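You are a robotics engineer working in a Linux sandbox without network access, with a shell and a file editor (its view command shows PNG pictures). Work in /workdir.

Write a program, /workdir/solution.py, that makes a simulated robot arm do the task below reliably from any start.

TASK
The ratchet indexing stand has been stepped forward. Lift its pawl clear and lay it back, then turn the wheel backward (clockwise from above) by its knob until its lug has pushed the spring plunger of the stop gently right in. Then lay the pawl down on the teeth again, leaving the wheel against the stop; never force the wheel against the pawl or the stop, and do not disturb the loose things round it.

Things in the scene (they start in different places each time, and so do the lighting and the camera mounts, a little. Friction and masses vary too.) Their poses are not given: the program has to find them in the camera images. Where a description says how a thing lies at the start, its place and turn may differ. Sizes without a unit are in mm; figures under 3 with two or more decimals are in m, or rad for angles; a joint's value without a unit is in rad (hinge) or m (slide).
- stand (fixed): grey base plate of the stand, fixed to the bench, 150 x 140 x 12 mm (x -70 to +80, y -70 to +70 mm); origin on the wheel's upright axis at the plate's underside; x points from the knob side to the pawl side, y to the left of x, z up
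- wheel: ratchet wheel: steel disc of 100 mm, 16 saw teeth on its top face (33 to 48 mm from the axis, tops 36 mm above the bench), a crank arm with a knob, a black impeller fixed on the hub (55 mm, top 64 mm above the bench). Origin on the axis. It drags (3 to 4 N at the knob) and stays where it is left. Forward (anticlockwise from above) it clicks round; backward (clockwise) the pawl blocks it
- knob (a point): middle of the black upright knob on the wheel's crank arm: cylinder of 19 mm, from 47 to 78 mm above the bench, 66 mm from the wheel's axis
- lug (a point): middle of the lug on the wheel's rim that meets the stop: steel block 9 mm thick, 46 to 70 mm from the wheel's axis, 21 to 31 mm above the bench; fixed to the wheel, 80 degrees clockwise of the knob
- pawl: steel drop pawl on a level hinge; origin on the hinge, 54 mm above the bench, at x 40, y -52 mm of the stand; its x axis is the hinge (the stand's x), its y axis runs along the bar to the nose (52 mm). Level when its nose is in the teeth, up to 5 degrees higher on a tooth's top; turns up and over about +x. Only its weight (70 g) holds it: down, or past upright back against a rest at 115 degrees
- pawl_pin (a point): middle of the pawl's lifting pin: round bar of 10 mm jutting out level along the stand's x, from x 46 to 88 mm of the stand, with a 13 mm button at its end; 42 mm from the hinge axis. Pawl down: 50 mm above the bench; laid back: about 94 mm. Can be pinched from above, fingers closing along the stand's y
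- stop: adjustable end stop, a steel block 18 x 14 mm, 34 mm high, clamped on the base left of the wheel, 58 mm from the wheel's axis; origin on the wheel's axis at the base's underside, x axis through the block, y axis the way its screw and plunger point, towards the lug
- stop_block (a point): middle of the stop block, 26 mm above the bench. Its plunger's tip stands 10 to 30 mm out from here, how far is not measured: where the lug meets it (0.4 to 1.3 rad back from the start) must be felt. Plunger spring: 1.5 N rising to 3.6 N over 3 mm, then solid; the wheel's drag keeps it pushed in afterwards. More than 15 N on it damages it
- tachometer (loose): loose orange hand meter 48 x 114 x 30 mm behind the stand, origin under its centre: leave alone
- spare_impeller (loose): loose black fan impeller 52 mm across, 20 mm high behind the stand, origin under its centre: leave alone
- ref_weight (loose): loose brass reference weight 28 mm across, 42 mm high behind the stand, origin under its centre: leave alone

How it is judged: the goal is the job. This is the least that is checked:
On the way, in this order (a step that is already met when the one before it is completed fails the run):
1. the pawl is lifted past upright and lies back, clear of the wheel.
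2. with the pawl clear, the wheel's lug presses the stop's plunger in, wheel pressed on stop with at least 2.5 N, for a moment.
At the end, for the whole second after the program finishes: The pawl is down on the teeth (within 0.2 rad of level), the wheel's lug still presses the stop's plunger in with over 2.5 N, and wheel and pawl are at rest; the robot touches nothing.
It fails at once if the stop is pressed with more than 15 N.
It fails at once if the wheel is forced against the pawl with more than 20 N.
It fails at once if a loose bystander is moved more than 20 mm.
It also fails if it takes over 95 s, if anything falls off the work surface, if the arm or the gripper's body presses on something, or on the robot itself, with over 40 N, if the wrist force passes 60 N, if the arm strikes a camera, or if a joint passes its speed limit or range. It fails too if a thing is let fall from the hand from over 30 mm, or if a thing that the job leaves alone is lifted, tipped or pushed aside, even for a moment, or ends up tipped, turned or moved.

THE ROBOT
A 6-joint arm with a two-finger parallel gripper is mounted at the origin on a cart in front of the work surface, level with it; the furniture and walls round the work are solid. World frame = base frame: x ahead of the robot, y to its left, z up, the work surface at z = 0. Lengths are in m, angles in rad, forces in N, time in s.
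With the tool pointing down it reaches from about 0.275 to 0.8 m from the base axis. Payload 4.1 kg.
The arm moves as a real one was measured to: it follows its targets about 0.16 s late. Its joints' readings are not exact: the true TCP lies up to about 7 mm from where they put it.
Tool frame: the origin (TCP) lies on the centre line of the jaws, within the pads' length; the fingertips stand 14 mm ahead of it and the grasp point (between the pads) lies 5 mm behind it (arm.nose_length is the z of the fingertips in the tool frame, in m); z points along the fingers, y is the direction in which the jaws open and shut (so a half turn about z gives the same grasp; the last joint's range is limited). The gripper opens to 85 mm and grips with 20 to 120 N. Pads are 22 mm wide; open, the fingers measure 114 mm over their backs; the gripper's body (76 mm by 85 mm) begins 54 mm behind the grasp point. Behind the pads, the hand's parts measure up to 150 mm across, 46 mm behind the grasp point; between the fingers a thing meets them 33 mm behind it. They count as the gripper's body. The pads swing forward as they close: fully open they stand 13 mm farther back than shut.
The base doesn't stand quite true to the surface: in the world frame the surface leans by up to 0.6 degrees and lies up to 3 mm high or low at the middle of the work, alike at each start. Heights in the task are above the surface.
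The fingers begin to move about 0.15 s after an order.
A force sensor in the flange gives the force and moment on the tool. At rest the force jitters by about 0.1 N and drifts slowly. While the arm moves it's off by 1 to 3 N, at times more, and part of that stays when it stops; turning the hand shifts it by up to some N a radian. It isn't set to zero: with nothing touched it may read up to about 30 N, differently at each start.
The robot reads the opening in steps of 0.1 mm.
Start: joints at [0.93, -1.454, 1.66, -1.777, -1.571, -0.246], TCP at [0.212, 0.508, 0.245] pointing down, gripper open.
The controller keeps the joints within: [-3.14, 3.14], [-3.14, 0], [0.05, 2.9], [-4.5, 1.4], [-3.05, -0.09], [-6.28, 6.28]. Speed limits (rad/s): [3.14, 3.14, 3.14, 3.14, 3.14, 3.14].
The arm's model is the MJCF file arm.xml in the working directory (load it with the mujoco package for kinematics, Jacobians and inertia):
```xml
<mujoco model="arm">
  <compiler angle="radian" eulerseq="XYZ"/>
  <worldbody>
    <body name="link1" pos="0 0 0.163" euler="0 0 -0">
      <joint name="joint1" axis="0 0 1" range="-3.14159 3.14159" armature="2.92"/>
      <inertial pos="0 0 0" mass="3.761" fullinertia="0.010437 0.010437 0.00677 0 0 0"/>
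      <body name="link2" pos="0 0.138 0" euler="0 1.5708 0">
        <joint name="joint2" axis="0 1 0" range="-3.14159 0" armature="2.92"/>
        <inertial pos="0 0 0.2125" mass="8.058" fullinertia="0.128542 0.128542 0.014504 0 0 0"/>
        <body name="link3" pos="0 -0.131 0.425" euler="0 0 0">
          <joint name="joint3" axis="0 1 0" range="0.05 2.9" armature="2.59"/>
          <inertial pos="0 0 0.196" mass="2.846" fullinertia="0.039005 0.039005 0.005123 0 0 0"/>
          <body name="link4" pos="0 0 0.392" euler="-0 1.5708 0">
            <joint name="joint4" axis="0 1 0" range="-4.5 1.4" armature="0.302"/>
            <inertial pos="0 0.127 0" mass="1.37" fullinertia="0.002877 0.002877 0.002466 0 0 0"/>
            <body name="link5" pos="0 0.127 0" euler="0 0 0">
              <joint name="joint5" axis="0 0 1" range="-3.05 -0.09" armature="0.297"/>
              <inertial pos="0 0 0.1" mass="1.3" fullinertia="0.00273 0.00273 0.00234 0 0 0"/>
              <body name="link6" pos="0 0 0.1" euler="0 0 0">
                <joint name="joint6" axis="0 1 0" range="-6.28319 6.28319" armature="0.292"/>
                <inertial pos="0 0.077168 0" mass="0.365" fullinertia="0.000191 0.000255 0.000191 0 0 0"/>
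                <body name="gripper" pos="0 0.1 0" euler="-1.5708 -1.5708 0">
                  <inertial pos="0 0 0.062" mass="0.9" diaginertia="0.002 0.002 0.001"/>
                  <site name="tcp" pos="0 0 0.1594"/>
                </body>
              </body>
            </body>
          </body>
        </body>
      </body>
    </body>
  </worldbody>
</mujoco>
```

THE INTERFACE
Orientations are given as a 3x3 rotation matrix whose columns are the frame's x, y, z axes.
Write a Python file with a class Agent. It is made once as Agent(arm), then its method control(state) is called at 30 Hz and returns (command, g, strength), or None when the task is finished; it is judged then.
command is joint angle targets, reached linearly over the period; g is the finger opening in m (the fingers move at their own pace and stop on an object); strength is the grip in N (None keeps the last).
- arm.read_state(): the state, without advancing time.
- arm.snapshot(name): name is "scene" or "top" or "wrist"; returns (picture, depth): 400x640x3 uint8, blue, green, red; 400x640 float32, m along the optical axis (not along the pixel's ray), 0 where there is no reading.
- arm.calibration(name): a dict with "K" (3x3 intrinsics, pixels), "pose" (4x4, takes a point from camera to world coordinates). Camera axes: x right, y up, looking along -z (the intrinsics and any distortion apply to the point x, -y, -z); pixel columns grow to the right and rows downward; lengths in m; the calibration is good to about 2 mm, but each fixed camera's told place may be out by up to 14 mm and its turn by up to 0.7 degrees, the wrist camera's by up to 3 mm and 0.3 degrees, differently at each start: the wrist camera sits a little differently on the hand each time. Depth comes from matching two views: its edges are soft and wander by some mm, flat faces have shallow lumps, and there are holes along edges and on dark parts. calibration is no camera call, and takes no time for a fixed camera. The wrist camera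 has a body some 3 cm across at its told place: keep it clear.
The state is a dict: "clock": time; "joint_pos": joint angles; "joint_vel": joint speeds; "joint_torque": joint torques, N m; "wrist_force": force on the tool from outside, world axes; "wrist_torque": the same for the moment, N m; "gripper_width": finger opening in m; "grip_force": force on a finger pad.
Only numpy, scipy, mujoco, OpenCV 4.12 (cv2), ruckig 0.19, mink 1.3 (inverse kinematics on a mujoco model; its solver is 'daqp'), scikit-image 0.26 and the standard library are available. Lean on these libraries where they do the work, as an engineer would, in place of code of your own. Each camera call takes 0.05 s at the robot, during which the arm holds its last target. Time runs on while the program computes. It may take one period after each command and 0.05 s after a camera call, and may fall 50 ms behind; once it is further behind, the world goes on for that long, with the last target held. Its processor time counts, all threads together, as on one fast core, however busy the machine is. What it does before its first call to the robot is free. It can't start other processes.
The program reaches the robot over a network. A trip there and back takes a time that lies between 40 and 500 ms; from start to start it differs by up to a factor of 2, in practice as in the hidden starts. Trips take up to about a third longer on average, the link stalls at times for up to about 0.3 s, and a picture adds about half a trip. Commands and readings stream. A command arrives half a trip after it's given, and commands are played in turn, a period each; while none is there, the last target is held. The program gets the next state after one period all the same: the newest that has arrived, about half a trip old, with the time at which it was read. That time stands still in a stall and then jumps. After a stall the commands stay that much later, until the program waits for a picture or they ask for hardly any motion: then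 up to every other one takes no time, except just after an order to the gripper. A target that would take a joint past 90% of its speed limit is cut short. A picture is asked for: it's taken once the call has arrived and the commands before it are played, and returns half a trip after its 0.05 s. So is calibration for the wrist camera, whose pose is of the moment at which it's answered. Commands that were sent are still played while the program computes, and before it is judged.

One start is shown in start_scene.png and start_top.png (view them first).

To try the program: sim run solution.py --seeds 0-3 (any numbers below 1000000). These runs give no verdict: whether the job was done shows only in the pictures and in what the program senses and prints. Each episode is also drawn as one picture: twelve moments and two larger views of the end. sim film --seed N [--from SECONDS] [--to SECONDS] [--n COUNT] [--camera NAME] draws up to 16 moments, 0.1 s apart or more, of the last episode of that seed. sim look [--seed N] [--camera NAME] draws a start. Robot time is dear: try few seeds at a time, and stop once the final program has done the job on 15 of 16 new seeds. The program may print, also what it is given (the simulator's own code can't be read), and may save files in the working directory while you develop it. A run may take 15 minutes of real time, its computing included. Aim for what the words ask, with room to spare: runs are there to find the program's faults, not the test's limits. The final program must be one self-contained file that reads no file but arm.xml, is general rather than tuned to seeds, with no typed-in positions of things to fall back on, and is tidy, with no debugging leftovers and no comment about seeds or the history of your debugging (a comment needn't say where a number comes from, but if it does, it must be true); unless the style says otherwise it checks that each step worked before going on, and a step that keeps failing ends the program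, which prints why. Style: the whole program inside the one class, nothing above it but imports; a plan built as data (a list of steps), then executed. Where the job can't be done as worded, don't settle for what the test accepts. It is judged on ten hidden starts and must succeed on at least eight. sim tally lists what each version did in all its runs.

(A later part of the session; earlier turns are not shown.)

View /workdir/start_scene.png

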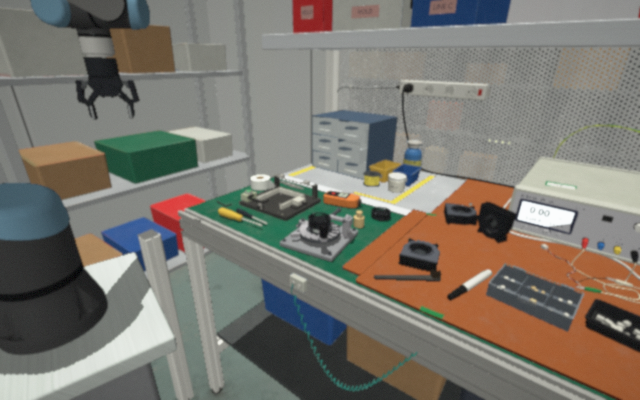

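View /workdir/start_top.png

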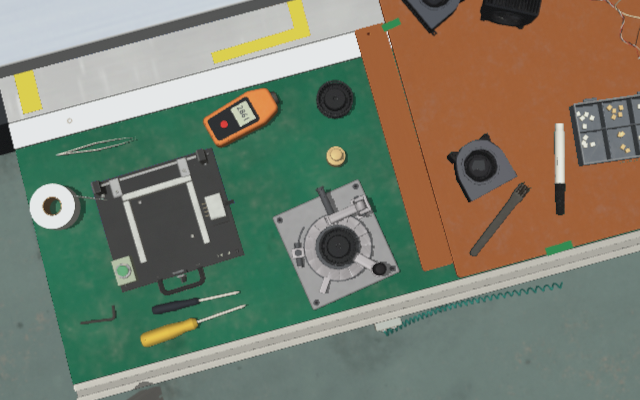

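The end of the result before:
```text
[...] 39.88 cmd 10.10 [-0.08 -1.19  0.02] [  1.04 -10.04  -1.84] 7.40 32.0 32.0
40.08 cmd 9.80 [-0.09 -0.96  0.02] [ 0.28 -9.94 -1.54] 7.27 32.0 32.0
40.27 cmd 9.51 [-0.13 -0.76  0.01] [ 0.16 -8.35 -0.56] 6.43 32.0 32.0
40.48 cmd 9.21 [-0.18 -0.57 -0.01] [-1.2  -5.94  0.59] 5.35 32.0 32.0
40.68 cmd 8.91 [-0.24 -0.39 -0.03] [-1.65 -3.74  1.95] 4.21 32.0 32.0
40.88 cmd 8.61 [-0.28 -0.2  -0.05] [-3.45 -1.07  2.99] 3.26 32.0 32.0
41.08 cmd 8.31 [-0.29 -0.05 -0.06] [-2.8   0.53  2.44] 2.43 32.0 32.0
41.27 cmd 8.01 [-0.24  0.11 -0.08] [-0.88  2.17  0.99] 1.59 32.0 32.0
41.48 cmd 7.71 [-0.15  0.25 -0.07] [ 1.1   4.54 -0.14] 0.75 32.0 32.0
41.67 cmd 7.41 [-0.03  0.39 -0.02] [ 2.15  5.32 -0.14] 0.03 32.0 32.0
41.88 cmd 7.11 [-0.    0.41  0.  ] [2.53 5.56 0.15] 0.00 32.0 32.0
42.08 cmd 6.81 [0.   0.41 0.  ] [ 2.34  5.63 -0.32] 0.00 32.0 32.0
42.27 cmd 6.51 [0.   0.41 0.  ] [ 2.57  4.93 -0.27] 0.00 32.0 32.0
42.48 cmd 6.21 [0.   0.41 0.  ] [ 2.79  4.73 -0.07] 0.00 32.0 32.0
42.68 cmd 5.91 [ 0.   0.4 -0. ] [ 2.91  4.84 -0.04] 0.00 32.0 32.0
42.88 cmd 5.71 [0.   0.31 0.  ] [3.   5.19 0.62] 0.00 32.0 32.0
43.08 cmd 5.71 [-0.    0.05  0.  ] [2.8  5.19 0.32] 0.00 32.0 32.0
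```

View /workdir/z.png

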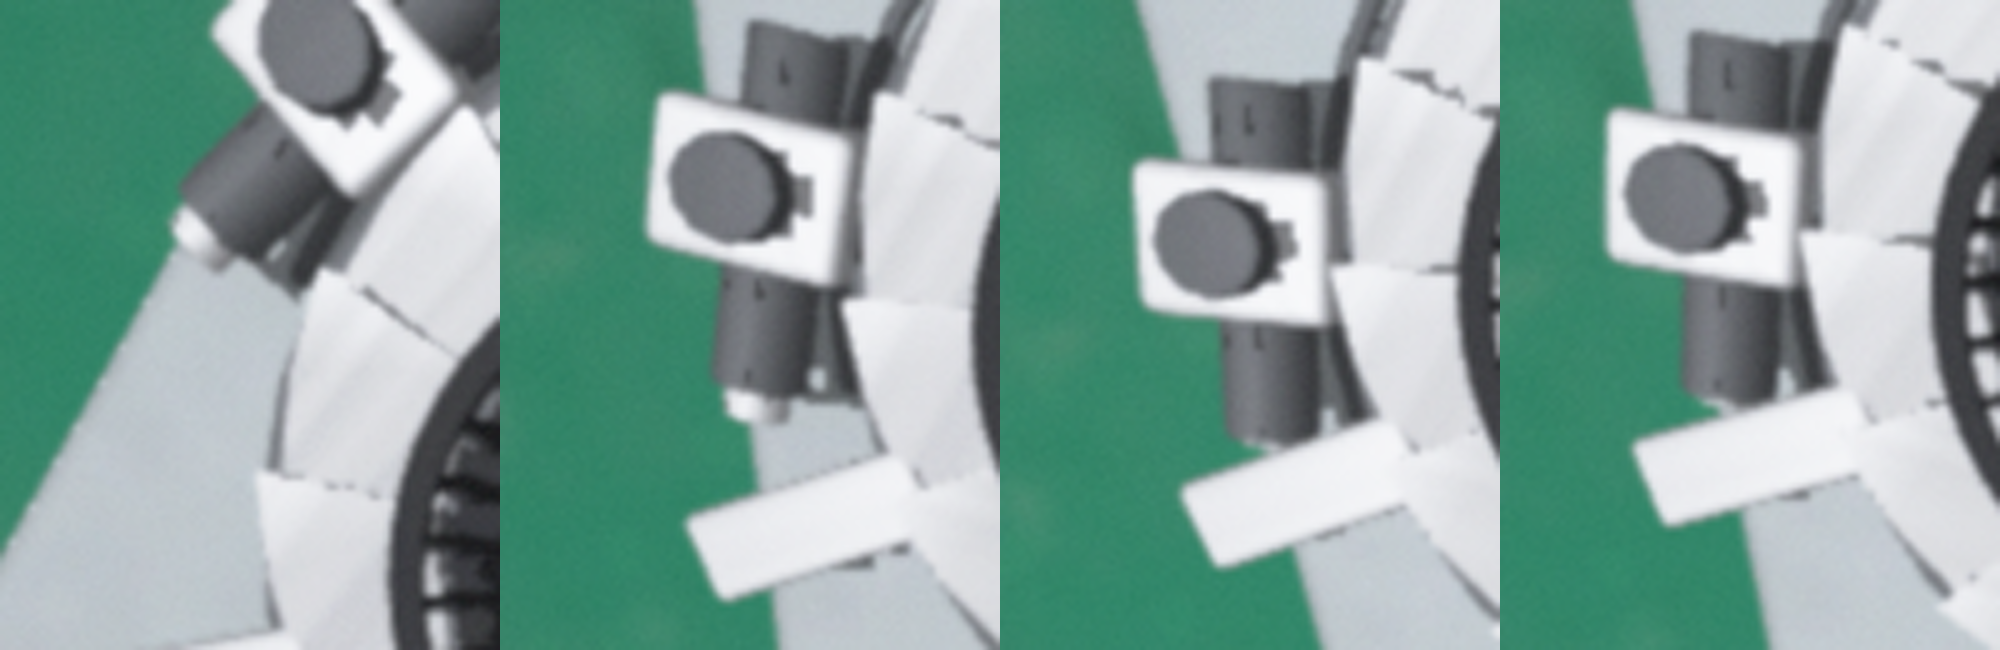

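```bash
cd /workdir; cat > t4.py <<'E'
import cv2,numpy as np,pickle,glob
exec(open('probe2.py').read())
o=pickle.load(open(sorted(glob.glob('d/p0*'))[0],'rb'))
for c in('top','scene'):
    P=Agent.cloud(o[c][0][1],o[c][1]);m=(P[:,2]>.15)&(P[:,2]<.8)&(P[:,0]>.4)
    for y in(-.2,-.1,0,.1,.2):
        Q=P[m&(abs(P[:,1]-y)<.02)]
        if len(Q):x=np.percentile(Q[:,0],1);print(c,y,x.round(3),np.percentile(Q[Q[:,0]<x+.02,2],[2,98]).round(3))
log,pics=pickle.load(open(sorted(glob.glob('d/r_*'))[-1],'rb'))
A=Agent(None);s,xy,a=A.coarse(*pics[0][3:5]);A.axes=Rotation.from_euler('z',a).as_matrix();A.origin=np.r_[xy,0]
k,_,_=A.fit(*pics[1][3:5])
L=(A.cloud(*pics[1][3:5])-A.origin)@A.axes*1e3@Rotation.from_euler('z',k).as_matrix()
print('crank',np.percentile(L[(abs(L[:,0]-42)<8)&(abs(L[:,1])<4),2],[10,50,90]))
for i in (1,2,3,4,9,10,11):
    L=(A.cloud(*pics[i][3:5])-A.origin)@A.axes*1e3
    m=(abs(L[:,0]-84)<3)&(L[:,2]>45)&(L[:,2]<105) if i!=4 else (abs(L[:,0]-64)<8)&(L[:,2]>90)&(L[:,2]<105)
    print(i,np.median(L[m],0),np.percentile(L[m,2],90))
E
python t4.py
```

```bash
cd /workdir; cat > solution.py <<'E'
import cv2
import mink
import mujoco
import numpy as np
import ruckig
from scipy import optimize
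from scipy.spatial.transform import Rotation


class Agent:
    """Resets the ratchet stand: pawl back, wheel home against its stop, pawl down.

    Motions are generators that yield once per control period. Lengths in the
    stand's frame are in mm, those in the world frame and jaw openings in m.
    """

    class Failure(Exception):
        """A step did not work; the message says why."""

    PERIOD = 1 / 30
    TRIES = 3

    # The stand (mm, rad).
    PLATE_SIZE = np.array([150.0, 140.0])
    PLATE_MIDDLE = np.array([5.0, 0.0])
    PLATE_TOP = 12.0
    HINGE = np.array([-52.0, 54.0])      # y, z
    PIN_ARM, PIN_RADIUS = 42.0, 5.0
    PIN_DROOP = np.arcsin(4 / 42)        # the pin lies below the level pawl's hinge
    PAWL_REST = np.radians(115)
    KNOB_ARM, KNOB_RADIUS = 66.0, 9.5
    LUG_LAG = np.radians(80)
    LUG_EARLIEST = np.radians(37)        # lug to stop block: short of the longest plunger
    LUG_LATEST = np.radians(6)           # lug to stop block: past the shortest, pushed in

    # The hand on the stand.
    VIEWPOINT = (-50.0, 5.0, 175.0)
    TRAVEL_HEIGHT = 135.0                # fingertips clear the laid-back pawl
    PIN_GRIP_X, PIN_DEPTH = 69.0, 3.0    # the pin sits PIN_DEPTH behind the TCP
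    KNOB_GRIP_Z = 68.0
    PAWL_HANDOVER = np.radians(68)       # pinched below this angle, loosely caged above
    PAWL_RELEASE = np.radians(6.5)       # just over the top of a tooth
    OPEN_PIN, CAGE_PIN, PINCH_PIN, OPEN_KNOB = 0.026, 0.012, 0.008, 0.034
    GRIP = 20.0

    # Forces (N).
    COLLISION = 25.0
    MOST_DRAG = 4.0
    PLUNGER_TOUCHED = 1.0                # over the drag, at the knob
    PLUNGER_SOLID = 4.4                  # the spring alone gives 3.2 at most

    def __init__(self, arm):
        cv2.setNumThreads(1)
        self.arm = arm
        self.model = mujoco.MjModel.from_xml_path("arm.xml")
        self.data = mujoco.MjData(self.model)
        self.ik = mink.Configuration(self.model)
        self.ik_task = mink.FrameTask("tcp", "site", position_cost=1.0, orientation_cost=0.3)
        self.state = self.run = None
        self.joints = self.pos = self.yaw = None    # what is commanded
        self.opening = self.OPEN_PIN
        self.origin = self.axes = None              # the stand, as the cameras place it
        self.hand_shift = np.zeros(3)               # from there to where the hand feels it
        self.pawl = self.knob = self.stop = None    # angles last seen
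        self.held_pawl = None                       # the pawl's angle while it is in the hand
        self.knob_home = None
        self.plan = [
            {"name": "find the stand", "do": self.find_stand, "check": self.check_pawl_down},
            {"name": "lay the pawl back", "do": self.lay_pawl_back, "check": self.check_pawl_back},
            {"name": "turn the wheel to the stop", "do": self.turn_wheel, "check": self.check_wheel_home},
            {"name": "lay the pawl down", "do": self.lay_pawl_down, "check": self.check_all_home},
        ]

    # ------------------------------------------------------------ execution

    def control(self, state):
        self.state = state
        if self.run is None:
            self.joints = np.array(state["joint_pos"])
            self.pos, self.yaw = self.measured_pose()
            self.run = self.execute()
        try:
            next(self.run)
        except StopIteration:
            return None
        return self.joints.copy(), self.opening, self.GRIP

    def execute(self):
        """Do each step, look at the result, and try again if it did not work."""
        for step in self.plan:
            for attempt in range(1, self.TRIES + 1):
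                try:
                    yield from step["do"]()
                    yield from self.inspect()
                    step["check"]()
                    break
                except self.Failure as why:
                    print(f"{step['name']}, try {attempt}: {why}")
                try:
                    yield from self.recover()
                except self.Failure as why:
                    print(f"Giving up: cannot back away safely: {why}")
                    return
            else:
                print(f"Giving up: could not {step['name']}.")
                return
            print(f"{self.state['clock']:.1f} s: done: {step['name']}")

    def require(self, condition, why):
        if not condition:
            raise self.Failure(why)

    def recover(self):
        """Set down whatever is held, rise clear and look again."""
        if self.origin is None:
            return
        if self.held_pawl is not None:
            back = self.held_pawl > self.PAWL_HANDOVER
            yield from self.swing_pawl(self.PAWL_REST if back else min(self.held_pawl, self.PAWL_RELEASE))
            yield from self.release_pin()
        yield from self.inspect()

    # ---------------------------------------------------------------- steps

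    def find_stand(self):
        self.origin, self.axes = self.match_stand(self.points("top"))
        yield from self.move(self.world(self.VIEWPOINT), self.heading(), speed=0.3)
        yield from self.settle()
        self.fit_stand(self.points("wrist"))
        yield from self.move(self.world(self.VIEWPOINT), self.heading())
        yield from self.settle()
        self.fit_stand(self.points("wrist"))

    def lay_pawl_back(self):
        if self.pawl > np.pi / 2:
            return
        self.opening = self.OPEN_PIN
        yield from self.descend_to(self.pin_pose(0.0))
        yield from self.centre_on_pin()
        self.held_pawl = 0.0
        # While it is lifted, the pinched pin rolls on the outer pad towards the fingertips.
        yield from self.swing_pawl(self.PAWL_HANDOVER, roll=self.PIN_RADIUS)
        yield from self.settle()
        self.require(self.pinching(), "the pin slipped out of the fingers")
        yield from self.set_jaws(self.CAGE_PIN, speed=0.01)
        yield from self.swing_pawl(self.PAWL_REST)
        yield from self.release_pin()

    def turn_wheel(self):
        """Push the knob round with one pad of the open jaws, feeling for the plunger."""
        self.check_pawl_back()
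        self.opening = self.OPEN_KNOB
        start = self.knob + self.knob_slack() / self.KNOB_ARM
        yield from self.descend_to(self.knob_pose(start))
        near = min(start, self.stop + self.LUG_LAG + self.LUG_EARLIEST)
        yield from self.follow(self.knob_pose, start, near, self.KNOB_ARM * 1e-3, speed=0.015)
        yield from self.settle()
        try:
            yield from self.feel_for_stop(near)
        finally_free = None
E
echo
```

```text
top 0.1 0.731 [0.392 0.467]
top 0.2 0.704 [0.432 0.476]
scene -0.2 0.822 [0.435 0.471]
scene -0.1 0.796 [0.436 0.472]
scene 0 0.768 [0.437 0.473]
scene 0.1 0.74 [0.437 0.473]
scene 0.2 0.715 [0.44  0.474]
knob 216.76362005235916 stop 76.08493868260258 tip 20.686251270318
crank [ 44.22164488 209.78167639 223.17356316]
1 [84.34931786 -9.72787203 55.03383078] 56.451676177291375
2 [81.9493285  -7.47926646 90.23646536] 104.31644680902357
3 [ 83.63114455 -63.28805336  98.36578551] 99.58404929815232
4 [ 63.86903848 -63.91304198  97.60410873] 99.07519599503178
9 [81.76627193 -9.4404723  89.14844138] 101.818108576703
10 [81.63234115 -8.78176875 90.10137922] 100.7958774402079
11 [84.14294772 -9.23991609 56.76373282] 58.09040997028734
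```

```bash
cd /workdir; python - <<'E'
s=open('solution.py').read()
s=s[:s.index("    def lay_pawl_back(self):")]
s=s.replace("PLUNGER_SOLID = 4.4                  # the spring alone gives 3.2 at most","PLUNGER_SOLID = 5.2                  # over the drag; well above the spring's 3.6")
s=s.replace("0.026, 0.012, 0.008, 0.034","0.026, 0.013, 0.008, 0.034")
s=s.replace("        self.knob_home = None\n","        self.over_pin = 0.0                         # the TCP's height above the pin\n        self.knob_home = None                       # the knob's angle against the stop\n")
s+='''    def lay_pawl_back(self):
        if self.pawl > np.pi / 2:
            return
        yield from self.straddle_pin(self.pawl)
        yield from self.centre_on_pin(self.pawl)
        self.held_pawl = self.pawl
        # While it is lifted, the pinched pin rolls on the outer pad towards the fingertips.
        yield from self.swing_pawl(self.PAWL_HANDOVER, roll=self.PIN_RADIUS)
        self.require(self.pinching(), "the pin slipped out of the fingers")
        yield from self.set_jaws(self.CAGE_PIN, speed=0.01)
        yield from self.swing_pawl(self.PAWL_REST)
        yield from self.release_pin()

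    def turn_wheel(self):
        """Push the knob round with one pad of the open jaws, then feel for the stop."""
        self.check_pawl_back()
        self.opening = self.OPEN_KNOB
        start = self.knob + self.knob_slack() / self.KNOB_ARM
        near = min(start, self.stop + self.LUG_LAG + self.LUG_EARLIEST)
        yield from self.descend_to(*self.knob_pose(start))
        yield from self.swing_knob(start, near, speed=0.015)
        self.knob_home, solid = yield from self.feel_for_stop(near)
        yield from self.swing_knob(self.knob_home, self.knob_home + 0.08, speed=0.01)
        self.require(solid, "no solid stop was felt")

    def lay_pawl_down(self):
        if self.pawl < np.pi / 2:
            return
        yield from self.straddle_pin(self.PAWL_REST)
        yield from self.set_jaws(self.CAGE_PIN, speed=0.02)
        self.held_pawl = self.PAWL_REST
        yield from self.swing_pawl(self.PAWL_HANDOVER)
        yield from self.set_jaws(self.PINCH_PIN, speed=0.01)
        self.require(self.pinching(), "the pin is not between the fingers")
        yield from self.swing_pawl(self.PAWL_RELEASE)
        yield from self.release_pin()

    # --------------------------------------------------------------- checks

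    def check_pawl_down(self):
        self.require(abs(self.pawl) < 0.15, f"the pawl is not down (at {self.pawl:.2f} rad)")

    def check_pawl_back(self):
        self.require(self.pawl > self.PAWL_REST - 0.25, f"the pawl is not back (at {self.pawl:.2f} rad)")

    def check_wheel_home(self):
        gap = self.knob - self.LUG_LAG - self.stop
        self.require(self.LUG_LATEST < gap < self.LUG_EARLIEST, f"the lug is {gap:.2f} rad from the stop block")
        slip = self.knob - self.knob_home
        self.require(abs(slip) < 0.08, f"the wheel is {slip:.2f} rad from where the stop was felt")

    def check_all_home(self):
        self.check_pawl_down()
        self.check_wheel_home()

    # ----------------------------------------------------------------- pawl

    def pin_pose(self, angle):
        """The hand's position and yaw for holding the pin with the pawl at this angle."""
        angle -= self.PIN_DROOP
        y, z = self.HINGE + self.PIN_ARM * np.array([np.cos(angle), np.sin(angle)])
        return self.world((self.PIN_GRIP_X, y, z + self.over_pin)) + self.hand_shift, self.heading()

    def pinching(self):
        width = self.state["gripper_width"] * 1e3
        return self.state["grip_force"] > 0.7 * self.GRIP and abs(width - 2 * self.PIN_RADIUS) < 2

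    def straddle_pin(self, angle):
        self.opening, self.over_pin = self.OPEN_PIN, -self.PIN_DEPTH
        yield from self.descend_to(*self.pin_pose(angle))

    def centre_on_pin(self, angle):
        """Close on the pin, shifting sideways whenever only one pad bears on it.

        The hinge does not give sideways, so a pinch off centre would bind the swing.
        The side load shows as the arm's deflection from its target; the fingers
        give about half as much again.
        """
        across = self.axes[:, 1]
        unloaded = self.measured_pose()[0] - self.pos
        yield from self.set_jaws(0.019, speed=0.03)
        for _ in range(6):
            while self.opening > self.PINCH_PIN and not 0.3 < self.state["grip_force"] < 0.5 * self.GRIP:
                self.opening -= 0.007 * self.PERIOD
                yield
            yield from self.settle()
            bend = (self.measured_pose()[0] - self.pos - unloaded) @ across
            if self.pinching() and abs(bend) < 0.0002:
                return
            self.require(self.state["grip_force"] > 0.1, "the pin is not between the fingers")
            slack = max(self.state["gripper_width"] / 2 - self.PIN_RADIUS * 1e-3, 0.0)
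            self.hand_shift += (np.sign(bend) * slack + 1.5 * bend) * across
            yield from self.move(*self.pin_pose(angle), speed=0.02)
            yield from self.settle()
        raise self.Failure("could not centre the fingers on the pin")

    def swing_pawl(self, goal, roll=0.0):
        """Carry the pin round the hinge; the hand rises by a further `roll` mm per radian."""
        def pose(angle):
            self.over_pin += roll * (angle - self.held_pawl)
            self.held_pawl = angle
            return self.pin_pose(angle)

        yield from self.follow(pose, self.held_pawl, goal, self.PIN_ARM * 1e-3, speed=0.03)
        yield from self.settle()

    def release_pin(self):
        yield from self.set_jaws(self.CAGE_PIN, speed=0.006)
        yield from self.set_jaws(self.OPEN_PIN, speed=0.05)
        self.held_pawl = None

    # ---------------------------------------------------------------- wheel

    def knob_slack(self):
        return self.OPEN_KNOB * 1e3 / 2 - self.KNOB_RADIUS

    def knob_pose(self, angle):
        """The hand's position and yaw with its trailing pad on the knob at this angle."""
        spot = Rotation.from_euler("z", angle).apply((self.KNOB_ARM, -self.knob_slack(), self.KNOB_GRIP_Z))
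        return self.world(spot) + self.hand_shift, self.heading() + angle - np.pi

    def swing_knob(self, start, goal, speed):
        yield from self.follow(self.knob_pose, start, goal, self.KNOB_ARM * 1e-3, speed)
        yield from self.settle()

    def feel_for_stop(self, angle):
        """Creep on until the plunger goes solid; return the angle reached and whether it did.

        The push is compared with what it was 5 mm earlier, which is the drag alone.
        The target may run only a little ahead of the newest reading, so neither delay
        nor a stall of the link can drive the lug hard into the stop.
        """
        last = self.stop + self.LUG_LAG + self.LUG_LATEST
        deadline = self.state["clock"] + 30
        travels, pushes = [], []
        while angle > last and self.state["clock"] < deadline:
            lead = self.KNOB_ARM * self.wrap(self.measured_pose()[1] - self.yaw)
            push = 2 * self.state["grip_force"]    # the reading is shared between two pads
            travels.append(-self.KNOB_ARM * angle - lead)
            pushes.append(push)
            drag = np.interp(travels[-1] - 5.0, np.maximum.accumulate(travels), pushes)
            if push > max(drag, self.MOST_DRAG) + self.PLUNGER_SOLID:
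                return angle, True
            speed, most_lead = (0.7, 0.45) if push > drag + self.PLUNGER_TOUCHED else (3.0, 1.6)
            angle -= np.clip(most_lead - lead, 0.0, speed * self.PERIOD) / self.KNOB_ARM
            self.aim(*self.knob_pose(angle))
            yield
        return angle, False

    # --------------------------------------------------------------- motion

    @staticmethod
    def wrap(angle):
        return (angle + np.pi) % (2 * np.pi) - np.pi

    def measured_pose(self):
        self.data.qpos[:] = self.state["joint_pos"]
        mujoco.mj_kinematics(self.model, self.data)
        tcp = self.data.site("tcp")
        return tcp.xpos.copy(), np.arctan2(tcp.xmat[3], tcp.xmat[0])

    def aim(self, pos, yaw):
        """Command the TCP to pos, pointing down, with the tool's x axis at this yaw."""
        turn = mink.SO3.from_z_radians(yaw) @ mink.SO3.from_x_radians(np.pi)
        self.ik_task.set_target(mink.SE3.from_rotation_and_translation(turn, pos))
        self.ik.update(self.joints)
        for _ in range(3):
            step = mink.solve_ik(self.ik, [self.ik_task], 1.0, "daqp", damping=1e-9)
            self.ik.integrate_inplace(step, 1.0)
        self.joints, self.pos, self.yaw = self.ik.q.copy(), pos, yaw

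    def follow(self, pose, start, goal, scale, speed):
        """Run pose(s) smoothly from start to goal; one unit of s is `scale` m long."""
        if abs(goal - start) * scale < 1e-5:
            return
        request, timing = ruckig.InputParameter(1), ruckig.Trajectory(1)
        request.current_position, request.target_position = [start], [goal]
        rate = speed / scale
        request.max_velocity, request.max_acceleration, request.max_jerk = [rate], [3 * rate], [24 * rate]
        ruckig.Ruckig(1).calculate(request, timing)
        force_before = self.state["wrist_force"]
        for t in np.arange(self.PERIOD, timing.duration + self.PERIOD, self.PERIOD):
            self.aim(*pose(timing.at_time(min(t, timing.duration))[0][0]))
            yield
            force = np.linalg.norm(self.state["wrist_force"] - force_before)
            self.require(force < self.COLLISION, f"the hand met a force of {force:.0f} N")

    def move(self, pos, yaw, speed=0.2):
        pos0, yaw0 = self.pos, self.yaw
        turn = self.wrap(yaw - yaw0)
        length = max(np.linalg.norm(pos - pos0), 0.15 * abs(turn))
        yield from self.follow(lambda s: (pos0 + s * (pos - pos0), yaw0 + s * turn), 0.0, 1.0, length, speed)

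    def above(self, pos):
        return np.array([pos[0], pos[1], max(pos[2], self.origin[2] + self.TRAVEL_HEIGHT * 1e-3)])

    def descend_to(self, pos, yaw):
        yield from self.move(self.above(pos), yaw)
        yield from self.move(pos, yaw, speed=0.08)
        yield from self.settle()

    def set_jaws(self, opening, speed):
        steps = int(abs(opening - self.opening) / (speed * self.PERIOD)) + 1
        for self.opening in np.linspace(self.opening, opening, steps + 1)[1:]:
            yield
        yield from self.settle()

    def settle(self):
        """Wait until the readings show that the arm and the fingers have carried out their orders."""
        since = self.state["clock"]
        for _ in range(90):
            yield
            pos, yaw = self.measured_pose()
            arm_there = np.linalg.norm(pos - self.pos) < 0.003 and abs(self.wrap(yaw - self.yaw)) < 0.003
            jaws_there = abs(self.state["gripper_width"] - self.opening) < 0.0006 or self.pinching()
            still = np.abs(self.state["joint_vel"]).max() < 0.008
            if arm_there and jaws_there and still and self.state["clock"] > since + 0.45:
                return
        raise self.Failure("the arm or the fingers are blocked")

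    # ----------------------------------------------------------- perception

    def world(self, spot):
        return self.origin + self.axes @ np.array(spot) * 1e-3

    def local(self, points):
        return (points - self.origin) @ self.axes * 1e3

    def heading(self):
        return np.arctan2(self.axes[1, 0], self.axes[0, 0])

    def points(self, camera):
        """A fresh depth picture as world points, one per pixel; NaN where there is no reading."""
        _, depth = self.arm.snapshot(camera)
        calibration = self.arm.calibration(camera)
        K, pose = calibration["K"], calibration["pose"]
        v, u = np.indices(depth.shape)
        rays = np.dstack([(u - K[0, 2]) / K[0, 0], (K[1, 2] - v) / K[1, 1], -np.ones(depth.shape)])
        return (rays * np.where(depth > 0, depth, np.nan)[..., None]) @ pose[:3, :3].T + pose[:3, 3]

    def match_stand(self, points):
        """Rough pose of the stand: its relief matched against the bench's at every turn."""
        cell, half = 0.003, 32
        points = points[(np.abs(points[..., 2] - 0.03) < 0.09) & (np.hypot(points[..., 0], points[..., 1]) < 0.85)]
        self.require(len(points) > 5000, "the bench is not in view")
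        corner = points[:, :2].min(axis=0) - half * cell / 2
        cells = np.round((points[:, :2] - corner) / cell).astype(int)
        shape = cells.max(axis=0) + half // 2
        index = np.ravel_multi_index(cells.T, shape)
        bench = np.median(points[:, 2])
        count = np.maximum(np.bincount(index, minlength=shape.prod()), 1)
        relief = (np.bincount(index, points[:, 2] - bench, shape.prod()) / count).reshape(shape).astype(np.float32)

        gx, gy = np.mgrid[-half:half + 1, -half:half + 1] * cell * 1e3
        matches = []
        for yaw in np.radians(np.arange(-180, 180, 5)):
            x, y = np.cos(yaw) * gx + np.sin(yaw) * gy, np.cos(yaw) * gy - np.sin(yaw) * gx
            parts = [(np.hypot(x, y) < 27, 60),                      # impeller
                     ((abs(x - 40) < 6) & (abs(y + 30) < 32), 58),   # pawl
                     ((abs(x - 67) < 21) & (abs(y + 10) < 5), 53),   # pin
                     (np.hypot(x, y) < 50, 33),                      # wheel
                     ((abs(x - 5) < 75) & (abs(y) < 70), 12)]        # plate
            template = cv2.GaussianBlur(np.select(*zip(*parts)).astype(np.float32), (0, 0), 1)
            _, score, _, (j, i) = cv2.minMaxLoc(cv2.matchTemplate(relief, template, cv2.TM_CCOEFF_NORMED))
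            matches.append((score, i, j, yaw))
        score, i, j, yaw = max(matches)
        self.require(score > 0.7, f"nothing on the bench looks like the stand (best match {score:.2f})")
        middle = corner + (np.array([i, j]) + half) * cell
        return np.append(middle, bench), Rotation.from_euler("z", yaw).as_matrix()

    def fit_stand(self, points):
        """Refine the stand's pose: the plate's plane, the impeller's rim, the plate's outline."""
        x, y, z = np.moveaxis(self.local(points), -1, 0)
        bare = (abs(x - 5) < 66) & (abs(y) < 62) & (np.hypot(x, y) > 58) & (z < 40)
        self.require(bare.sum() > 1000, "the stand's plate is not in view")
        terms, heights = np.column_stack([x[bare], y[bare], np.ones(bare.sum())]), z[bare]
        plane = np.array([0.0, 0.0, np.median(heights)])
        for band in (3.0, 1.5, 1.0):
            on = abs(heights - terms @ plane) < band
            plane = np.linalg.lstsq(terms[on], heights[on], rcond=None)[0]
        self.origin = self.world((0, 0, plane[2] - self.PLATE_TOP))
        self.axes = self.axes @ Rotation.from_rotvec([plane[1], -plane[0], 0]).as_matrix()

        x, y, z = np.moveaxis(self.local(points), -1, 0)
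        rim = (np.hypot(x, y) < 50) & (z > 61) & (z < 68)
        self.require(rim.sum() > 100, "the wheel's impeller is not in view")
        x, y = x[rim], y[rim]
        centre = optimize.least_squares(lambda c: np.hypot(x - c[0], y - c[1]) - 25.5,
                                        [np.median(x), np.median(y)], loss="cauchy").x
        self.origin = self.world((*centre, 0))

        local = self.local(points)
        plate = (abs(local[..., :2] - self.PLATE_MIDDLE) < self.PLATE_SIZE / 2 + 6).all(axis=-1)
        plate &= abs(local[..., 2] - self.PLATE_TOP) < 2
        plate = cv2.morphologyEx(plate.astype(np.uint8), cv2.MORPH_OPEN, np.ones((3, 3), np.uint8)) > 0
        middle, size, turn = cv2.minAreaRect(local[plate][:, :2].astype(np.float32))
        misfit = np.abs(np.sort(size) - np.sort(self.PLATE_SIZE)).max()
        self.require(misfit < 6, f"the plate's outline is {misfit:.0f} mm off its size")
        self.origin = self.world((*middle, 0))
        self.axes = self.axes @ Rotation.from_euler("z", (turn + 45) % 90 - 45, degrees=True).as_matrix()
        self.origin = self.world((*-self.PLATE_MIDDLE, 0))

    def inspect(self):
        """Rise clear, go to the viewpoint and read the angles of the pawl, the knob and the stop."""
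        yield from self.move(self.above(self.pos), self.yaw, speed=0.12)
        yield from self.move(self.world(self.VIEWPOINT), self.heading())
        yield from self.settle()
        x, y, z = np.moveaxis(self.local(self.points("wrist")), -1, 0)
        radius, bearing = np.hypot(x, y), np.arctan2(y, x) % (2 * np.pi)

        # What the camera sees of the pin lies nearly one pin radius above its axis.
        out, up = y - self.HINGE[0], z - 0.9 * self.PIN_RADIUS - self.HINGE[1]
        pin = (abs(x - 66) < 12) & (abs(np.hypot(out, up) - self.PIN_ARM) < 4) & (up > -10)
        self.require(pin.sum() > 40, "the pawl's pin is not in view")
        self.pawl = np.median(np.arctan2(up[pin], out[pin])) + self.PIN_DROOP

        knob = (abs(radius - self.KNOB_ARM) < 11) & (abs(z - 77.5) < 2) & (x < 15)
        self.require(knob.sum() > 40, "the knob is not in view")
        self.knob = np.percentile(bearing[knob], [10, 90]).mean()

        stop = (abs(radius - 59) < 5) & (abs(z - 37) < 4) & (y > 20) & (bearing < self.knob - self.LUG_LAG)
        self.require(stop.sum() > 40, "the stop is not in view")
        self.stop = np.median(bearing[stop])
'''
open('solution.py','w').write(s)
E
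cat > dev_tail.py <<'E'

import pickle, time
_A=Agent
class Agent(_A):
    def __init__(s,arm):
        super().__init__(arm); s.log=[]; s.pics=[]; s.tag=''
        class W:
            def snapshot(_,n):
                r=arm.snapshot(n); s.pics.append([n,s.tag,r[0],r[1]]); return r
            def calibration(_,n):
                c=arm.calibration(n); s.pics[-1].append(c); return c
        s.arm=W()
        def tagged(f):
            def g():
                s.tag=f.__name__; yield from f(); s.tag=''
            return g
        for st in s.plan: st['do']=tagged(st['do'])
    def inspect(s):
        yield from super().inspect()
        print('  pawl %.1f knob %.2f stop %.2f'%tuple(np.degrees([s.pawl,s.knob,s.stop])),'home',s.knob_home and round(np.degrees(s.knob_home),2),'shift %.1f'%(s.hand_shift@s.axes[:,1]*1e3))
    def turn_wheel(s):
        yield from super().turn_wheel()
        s.arm.snapshot('wrist')
    def control(s,st):
        r=super().control(st)
        s.log.append((st,s.pos.copy(),s.yaw,s.opening,s.measured_pose()[0],s.tag))
        if r is None:
            l=[x for x in s.log if x[5]=='turn_wheel']
            if l:
                p=np.array([2*x[0]['grip_force'] for x in l]); print('  peak push %.1f'%p.max(),'drag %.1f'%np.median(p[p>1]),'origin',s.origin.round(3),'yaw %.0f'%np.degrees(s.heading()))
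            f='d/r_%d.pk'%(time.time()*1000); print(' ',f)
            pickle.dump((s.log,s.pics),open(f,'wb'))
        return r
E
cat solution.py dev_tail.py > dev.py; sim run dev.py --seeds 0-1;  python plot.py -1 lay_pawl_back turn_wheel lay_pawl_down
```

View /workdir/z.png

```text
seed 0: ran (56.02 s, 0.26 s of it while the program computed)
  peaks (forces smoothed over 0.04 s; joint_speed as a share of its limit): {'wrist_N': 13.18, 'joint_speed': 0.46}
  printed:
      pawl 0.2 knob 216.68 stop 75.86 home None shift 0.0
    5.3 s: done: find the stand
      pawl 112.9 knob 216.96 stop 75.70 home None shift 2.5
    22.3 s: done: lay the pawl back
      pawl 112.8 knob 180.31 stop 75.61 home 180.37 shift 2.5
    39.8 s: done: turn the wheel to the stop
      pawl 2.7 knob 180.34 stop 75.49 home 180.37 shift 2.5
    54.4 s: done: lay the pawl down
      peak push 10.0 drag 4.0 origin [ 0.496 -0.037  0.006] yaw 1
      d/r_1799218225596.pk
seed 1: ran (17.56 s, 0.08 s of it while the program computed)
  peaks (forces smoothed over 0.04 s; joint_speed as a share of its limit): {'wrist_N': 62.91, 'joint_speed': 0.23}
  printed:
      pawl 0.4 knob 216.17 stop 70.13 home None shift 0.0
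    5.2 s: done: find the stand
    lay the pawl back, try 1: could not centre the fingers on the pin
    Giving up: cannot back away safely: the hand met a force of 33 N
      d/r_1799218175805.pk
seed 0 drawn, picture: /workdir/pics/film_8_0.png
seed 1 drawn, picture: /workdir/pics/film_8_1.png
2 run
```

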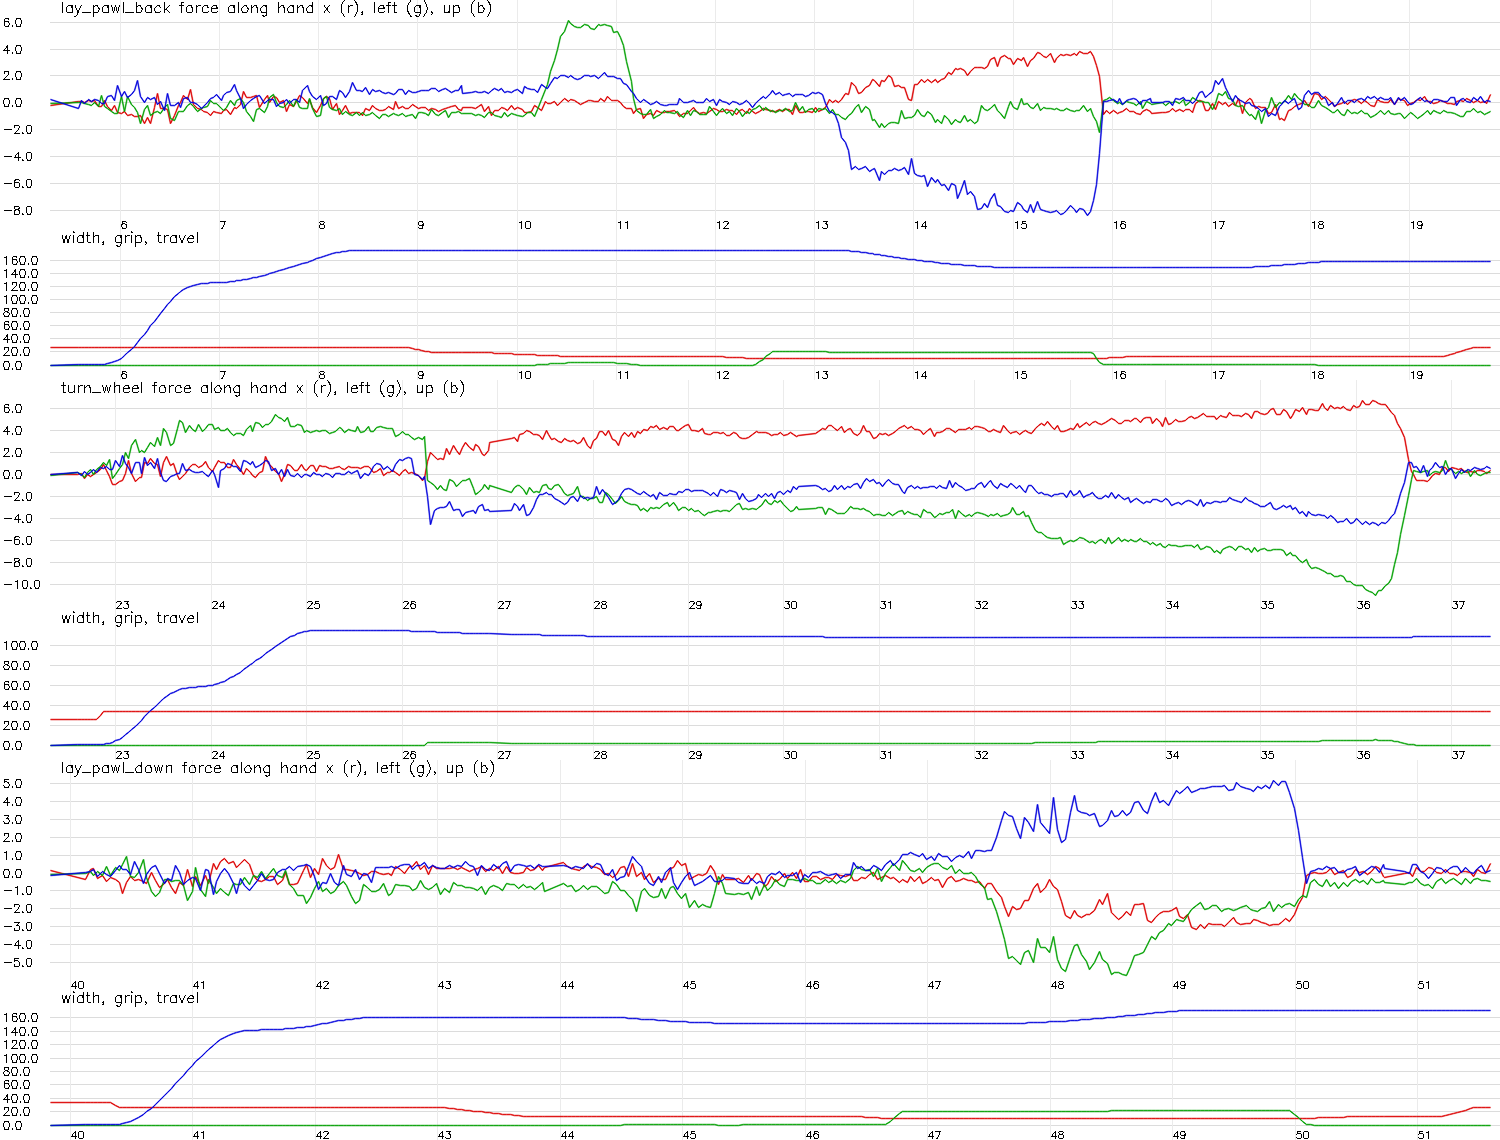

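```bash
cd /workdir; cat > t5.py <<'E'
import numpy as np,pickle,sys
np.set_printoptions(precision=2,suppress=True,linewidth=150)
log,pics=pickle.load(open(sys.argv[1],'rb'))
l=[x for x in log if float(sys.argv[2])<x[0]['clock']<float(sys.argv[3])];F0=l[0][0]['wrist_force'];p0=l[0][1]
for x in l[::int(sys.argv[4])]:
    s=x[0];y=x[2];R=np.array([[np.cos(y),-np.sin(y),0],[np.sin(y),np.cos(y),0],[0,0,1]])
    print('%.2f'%s['clock'],(x[1]-p0)@R*1e3,(x[4]-x[1])@R*1e3,(s['wrist_force']-F0)@R,'g %.2f w %.1f %.1f'%(s['grip_force'],s['gripper_width']*1e3,x[3]*1e3))
E
python t5.py d/r_1799218175805.pk 9 16.5 4;  python t5.py d/r_1799218225596.pk 49.6 50.4 1
```

```text
9.01 [0. 0. 0.] [0. 0. 0.] [0. 0. 0.] g 0.00 w 19.0 19.0
9.14 [0. 0. 0.] [0. 0. 0.] [ 0.47  0.04 -0.03] g 0.00 w 19.0 19.0
9.28 [0. 0. 0.] [0. 0. 0.] [ 0.42  0.1  -0.14] g 0.00 w 19.0 18.3
9.41 [0. 0. 0.] [0. 0. 0.] [0.31 0.05 0.32] g 0.00 w 19.0 17.4
9.54 [0. 0. 0.] [0. 0. 0.] [ 0.36 -0.02 -0.28] g 0.00 w 18.1 16.4
9.68 [0. 0. 0.] [ 0. -0.  0.] [ 0.08  0.16 -0.24] g 0.00 w 17.1 15.5
9.81 [0. 0. 0.] [0. 0. 0.] [ 0.15 -0.05 -0.07] g 0.00 w 16.2 14.6
9.95 [0. 0. 0.] [0. 0. 0.] [-0.01  0.12 -0.06] g 0.00 w 15.2 13.6
10.07 [0. 0. 0.] [ 0. -0.  0.] [ 0.11 -0.11  0.02] g 0.00 w 14.4 12.7
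10.21 [0. 0. 0.] [0. 0. 0.] [0.14 0.24 0.13] g 0.00 w 13.4 11.8
10.34 [0. 0. 0.] [0. 0. 0.] [ 0.4   0.03 -0.14] g 0.00 w 12.5 10.8
10.47 [0. 0. 0.] [0. 0. 0.] [ 0.08  0.04 -0.19] g 0.00 w 11.5 9.9
10.61 [0. 0. 0.] [-0.01 -0.12  0.03] [ 0.53 -1.66 -0.6 ] g 0.73 w 10.6 9.4
10.74 [0. 0. 0.] [-0.02 -0.37  0.15] [ 0.59 -3.71 -0.38] g 4.96 w 9.8 9.4
10.88 [0. 0. 0.] [-0.02 -0.38  0.15] [ 0.43 -3.43 -0.64] g 9.18 w 9.7 9.4
11.02 [0. 0. 0.] [-0.02 -0.38  0.15] [ 0.41 -3.49 -0.41] g 9.18 w 9.7 9.4
11.15 [-0.   -0.17 -0.  ] [-0.02 -0.21  0.15] [ 0.37 -3.48 -0.75] g 9.18 w 9.7 9.4
11.28 [-0.   -0.54 -0.  ] [-0.04  0.12  0.14] [ 0.35 -3.42 -0.36] g 9.18 w 9.7 9.4
11.42 [-0.   -0.57 -0.  ] [-0.04  0.03  0.07] [ 0.12 -1.62 -0.43] g 9.17 w 9.7 9.4
11.55 [-0.   -0.57 -0.  ] [-0.03 -0.02  0.01] [ 0.39 -0.9  -0.12] g 9.19 w 9.7 9.4
11.68 [-0.   -0.57 -0.  ] [-0.03 -0.03  0.01] [ 0.12 -1.02 -0.03] g 9.20 w 9.7 9.4
11.81 [-0.   -0.57 -0.  ] [-0.03 -0.03  0.  ] [-0.13 -0.58 -0.36] g 9.20 w 9.7 9.4
11.94 [-0.   -0.57 -0.  ] [-0.03 -0.03  0.01] [-0.14 -0.67 -0.1 ] g 9.20 w 9.7 9.4
12.07 [-0.   -0.57 -0.  ] [-0.03 -0.03  0.01] [-0.15 -0.64 -0.26] g 9.20 w 9.7 9.4
12.22 [-0.   -0.57 -0.  ] [-0.03 -0.03  0.  ] [ 0.18 -0.79 -0.15] g 9.20 w 9.7 9.4
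12.35 [-0.   -0.57 -0.  ] [-0.03 -0.03  0.01] [-0.04 -0.97 -0.03] g 9.20 w 9.7 9.4
12.47 [-0.   -0.62 -0.  ] [-0.03  0.02  0.01] [-0.07 -0.73  0.04] g 9.20 w 9.7 9.4
12.61 [-0.   -0.62 -0.  ] [-0.02  0.02  0.  ] [ 0.06 -0.3   0.14] g 9.21 w 9.7 9.4
12.74 [-0.   -0.62 -0.  ] [-0.02  0.01  0.  ] [-0.23 -0.42  0.28] g 9.22 w 9.7 9.4
12.88 [-0.   -0.62 -0.  ] [-0.02  0.01  0.  ] [ 0.12 -0.09  0.1 ] g 9.22 w 9.7 9.4
13.02 [-0.   -0.62 -0.  ] [-0.02  0.01  0.  ] [-0.13 -0.45  0.07] g 9.22 w 9.7 9.4
13.14 [-0.   -0.62 -0.  ] [-0.02  0.01  0.  ] [-0.13 -0.32  0.44] g 9.22 w 9.7 9.4
13.28 [-0.   -0.62 -0.  ] [-0.02  0.01  0.  ] [-0.45 -0.22  0.07] g 9.22 w 9.7 9.4
13.41 [-0.   -0.62 -0.  ] [-0.02  0.01  0.  ] [-0.28 -0.33 -0.01] g 9.22 w 9.7 9.4
13.55 [-0.   -0.61 -0.  ] [-0.02 -0.    0.  ] [-0.05 -0.35  0.03] g 9.22 w 9.7 9.4
13.68 [-0.   -0.61 -0.  ] [-0.02  0.    0.  ] [ 0.13 -0.34 -0.08] g 9.22 w 9.7 9.4
13.81 [-0.   -0.61 -0.  ] [-0.02  0.    0.  ] [-0.05 -0.3  -0.06] g 9.22 w 9.7 9.4
13.95 [-0.   -0.61 -0.  ] [-0.02  0.    0.  ] [-0.11 -0.36  0.21] g 9.22 w 9.7 9.4
14.07 [-0.   -0.61 -0.  ] [-0.02  0.    0.  ] [ 0.23 -0.08  0.25] g 9.22 w 9.7 9.4
14.22 [-0.   -0.61 -0.  ] [-0.02  0.    0.  ] [ 0.03 -0.42 -0.29] g 9.22 w 9.7 9.4
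14.34 [-0.   -0.61 -0.  ] [-0.02  0.    0.  ] [ 0.   -0.03  0.18] g 9.22 w 9.7 9.4
14.47 [-0.   -0.61 -0.  ] [-0.02  0.    0.  ] [ 0.06 -0.28 -0.06] g 9.22 w 9.7 9.4
14.61 [-0.   -0.61 -0.  ] [-0.02  0.    0.  ] [-0.32 -0.09  0.25] g 9.22 w 9.7 9.4
14.74 [-0.   -0.61 -0.  ] [-0.02  0.    0.  ] [-0.34 -0.27  0.36] g 9.22 w 9.7 9.4
14.88 [-0.   -0.61 -0.  ] [-0.02  0.    0.  ] [ 0.09 -0.34 -0.03] g 9.22 w 9.7 9.4
15.01 [-0.   -0.61 -0.  ] [-0.02  0.    0.  ] [-0.14 -0.43  0.02] g 9.22 w 9.7 9.4
15.15 [-0.   -0.61 -0.  ] [-0.02  0.    0.  ] [-0.18 -0.35 -0.22] g 9.22 w 9.7 9.4
15.28 [-0.   -0.61 -0.  ] [-0.02  0.    0.  ] [-0.3  -0.49 -0.16] g 9.22 w 9.7 9.4
15.41 [-0.   -0.61 -0.  ] [-0.02  0.    0.  ] [-0.1  -0.42 -0.07] g 9.22 w 9.7 9.4
15.54 [-0.   -0.61 -0.  ] [-0.02  0.01 -0.  ] [-0.01 -0.39  0.03] g 9.22 w 9.7 9.4
15.68 [-0.   -0.61 -0.  ] [-0.02  0.    0.  ] [-0.01 -0.13  0.06] g 9.22 w 9.7 9.4
15.81 [-0.   -0.61 -0.  ] [-0.02  0.    0.  ] [ 0.25 -0.11  0.26] g 9.22 w 9.7 9.4
15.95 [-0.   -0.61 -0.  ] [-0.02  0.    0.  ] [-0.17 -0.31  0.05] g 9.22 w 9.7 9.4
16.07 [-0.   -0.61 -0.  ] [-0.02  0.    0.  ] [ 0.12 -0.22 -0.02] g 9.22 w 9.7 9.4
16.22 [-0.   -0.61 -0.  ] [-0.02  0.    0.  ] [-0.17 -0.59  0.14] g 9.22 w 9.7 9.4
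16.35 [-0.   -0.61 -0.  ] [-0.02  0.    0.  ] [-0.15 -0.3  -0.  ] g 9.22 w 9.7 9.4
16.48 [-0.  -0.6 -0. ] [-0.02 -0.01  0.  ] [-0.36 -0.48  0.35] g 9.22 w 9.7 9.4
49.63 [0. 0. 0.] [ 0.04 -0.27  0.26] [0. 0. 0.] g 21.91 w 9.3 8.8
49.66 [0. 0. 0.] [ 0.04 -0.27  0.27] [ 0.2  -0.01 -0.14] g 21.91 w 9.3 9.0
49.69 [0. 0. 0.] [ 0.04 -0.27  0.26] [ 0.19 -0.1   0.12] g 21.91 w 9.3 9.2
49.73 [0. 0. 0.] [ 0.04 -0.27  0.26] [0.04 0.06 0.03] g 21.91 w 9.3 9.4
49.76 [0. 0. 0.] [ 0.04 -0.27  0.26] [-0.01  0.15  0.18] g 21.91 w 9.3 9.6
49.79 [0. 0. 0.] [ 0.04 -0.27  0.26] [-0.1   0.47  0.02] g 21.91 w 9.3 9.8
49.83 [0. 0. 0.] [ 0.04 -0.27  0.26] [-0.04 -0.06  0.51] g 21.91 w 9.3 10.0
49.87 [0. 0. 0.] [ 0.04 -0.27  0.26] [-0.05  0.28  0.18] g 21.91 w 9.3 10.2
49.89 [0. 0. 0.] [ 0.04 -0.27  0.26] [0.02 0.13 0.41] g 21.91 w 9.3 10.4
49.92 [0. 0. 0.] [ 0.04 -0.27  0.26] [0.28 0.28 0.43] g 21.91 w 9.3 10.6
49.96 [0. 0. 0.] [ 0.04 -0.27  0.25] [ 0.09  0.38 -0.18] g 21.19 w 9.3 10.8
49.99 [0. 0. 0.] [ 0.03 -0.26  0.25] [ 0.47  0.19 -1.09] g 16.17 w 9.5 11.0
50.02 [0. 0. 0.] [ 0.01 -0.23  0.2 ] [ 1.04  0.6  -2.33] g 10.54 w 9.6 11.2
50.06 [0. 0. 0.] [-0.01 -0.2   0.15] [ 1.46  0.81 -3.84] g 5.26 w 9.8 11.4
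50.09 [0. 0. 0.] [-0.02 -0.16  0.08] [ 2.7   0.72 -5.25] g 1.06 w 10.0 11.6
50.12 [0. 0. 0.] [-0.03 -0.1   0.02] [ 2.78  1.51 -4.6 ] g 0.02 w 10.2 11.8
50.16 [0. 0. 0.] [-0.01 -0.04  0.01] [ 2.85  1.68 -4.56] g 0.00 w 10.4 12.0
50.19 [0. 0. 0.] [-0.   -0.02  0.01] [ 2.77  1.42 -4.42] g 0.00 w 10.6 12.2
50.23 [0. 0. 0.] [-0.   -0.01  0.  ] [ 2.78  1.31 -4.52] g 0.00 w 10.7 12.4
50.26 [0. 0. 0.] [ 0. -0.  0.] [ 2.85  1.71 -4.3 ] g 0.00 w 10.9 12.6
50.29 [0. 0. 0.] [ 0. -0.  0.] [ 3.05  1.32 -4.46] g 0.00 w 11.1 12.8
50.33 [0. 0. 0.] [-0. -0. -0.] [ 2.71  1.55 -4.38] g 0.00 w 11.3 13.0
50.36 [0. 0. 0.] [ 0.  0. -0.] [ 2.86  1.22 -4.65] g 0.00 w 11.5 13.0
50.39 [0. 0. 0.] [ 0.  0. -0.] [ 2.95  1.55 -4.65] g 0.00 w 11.8 13.0
```

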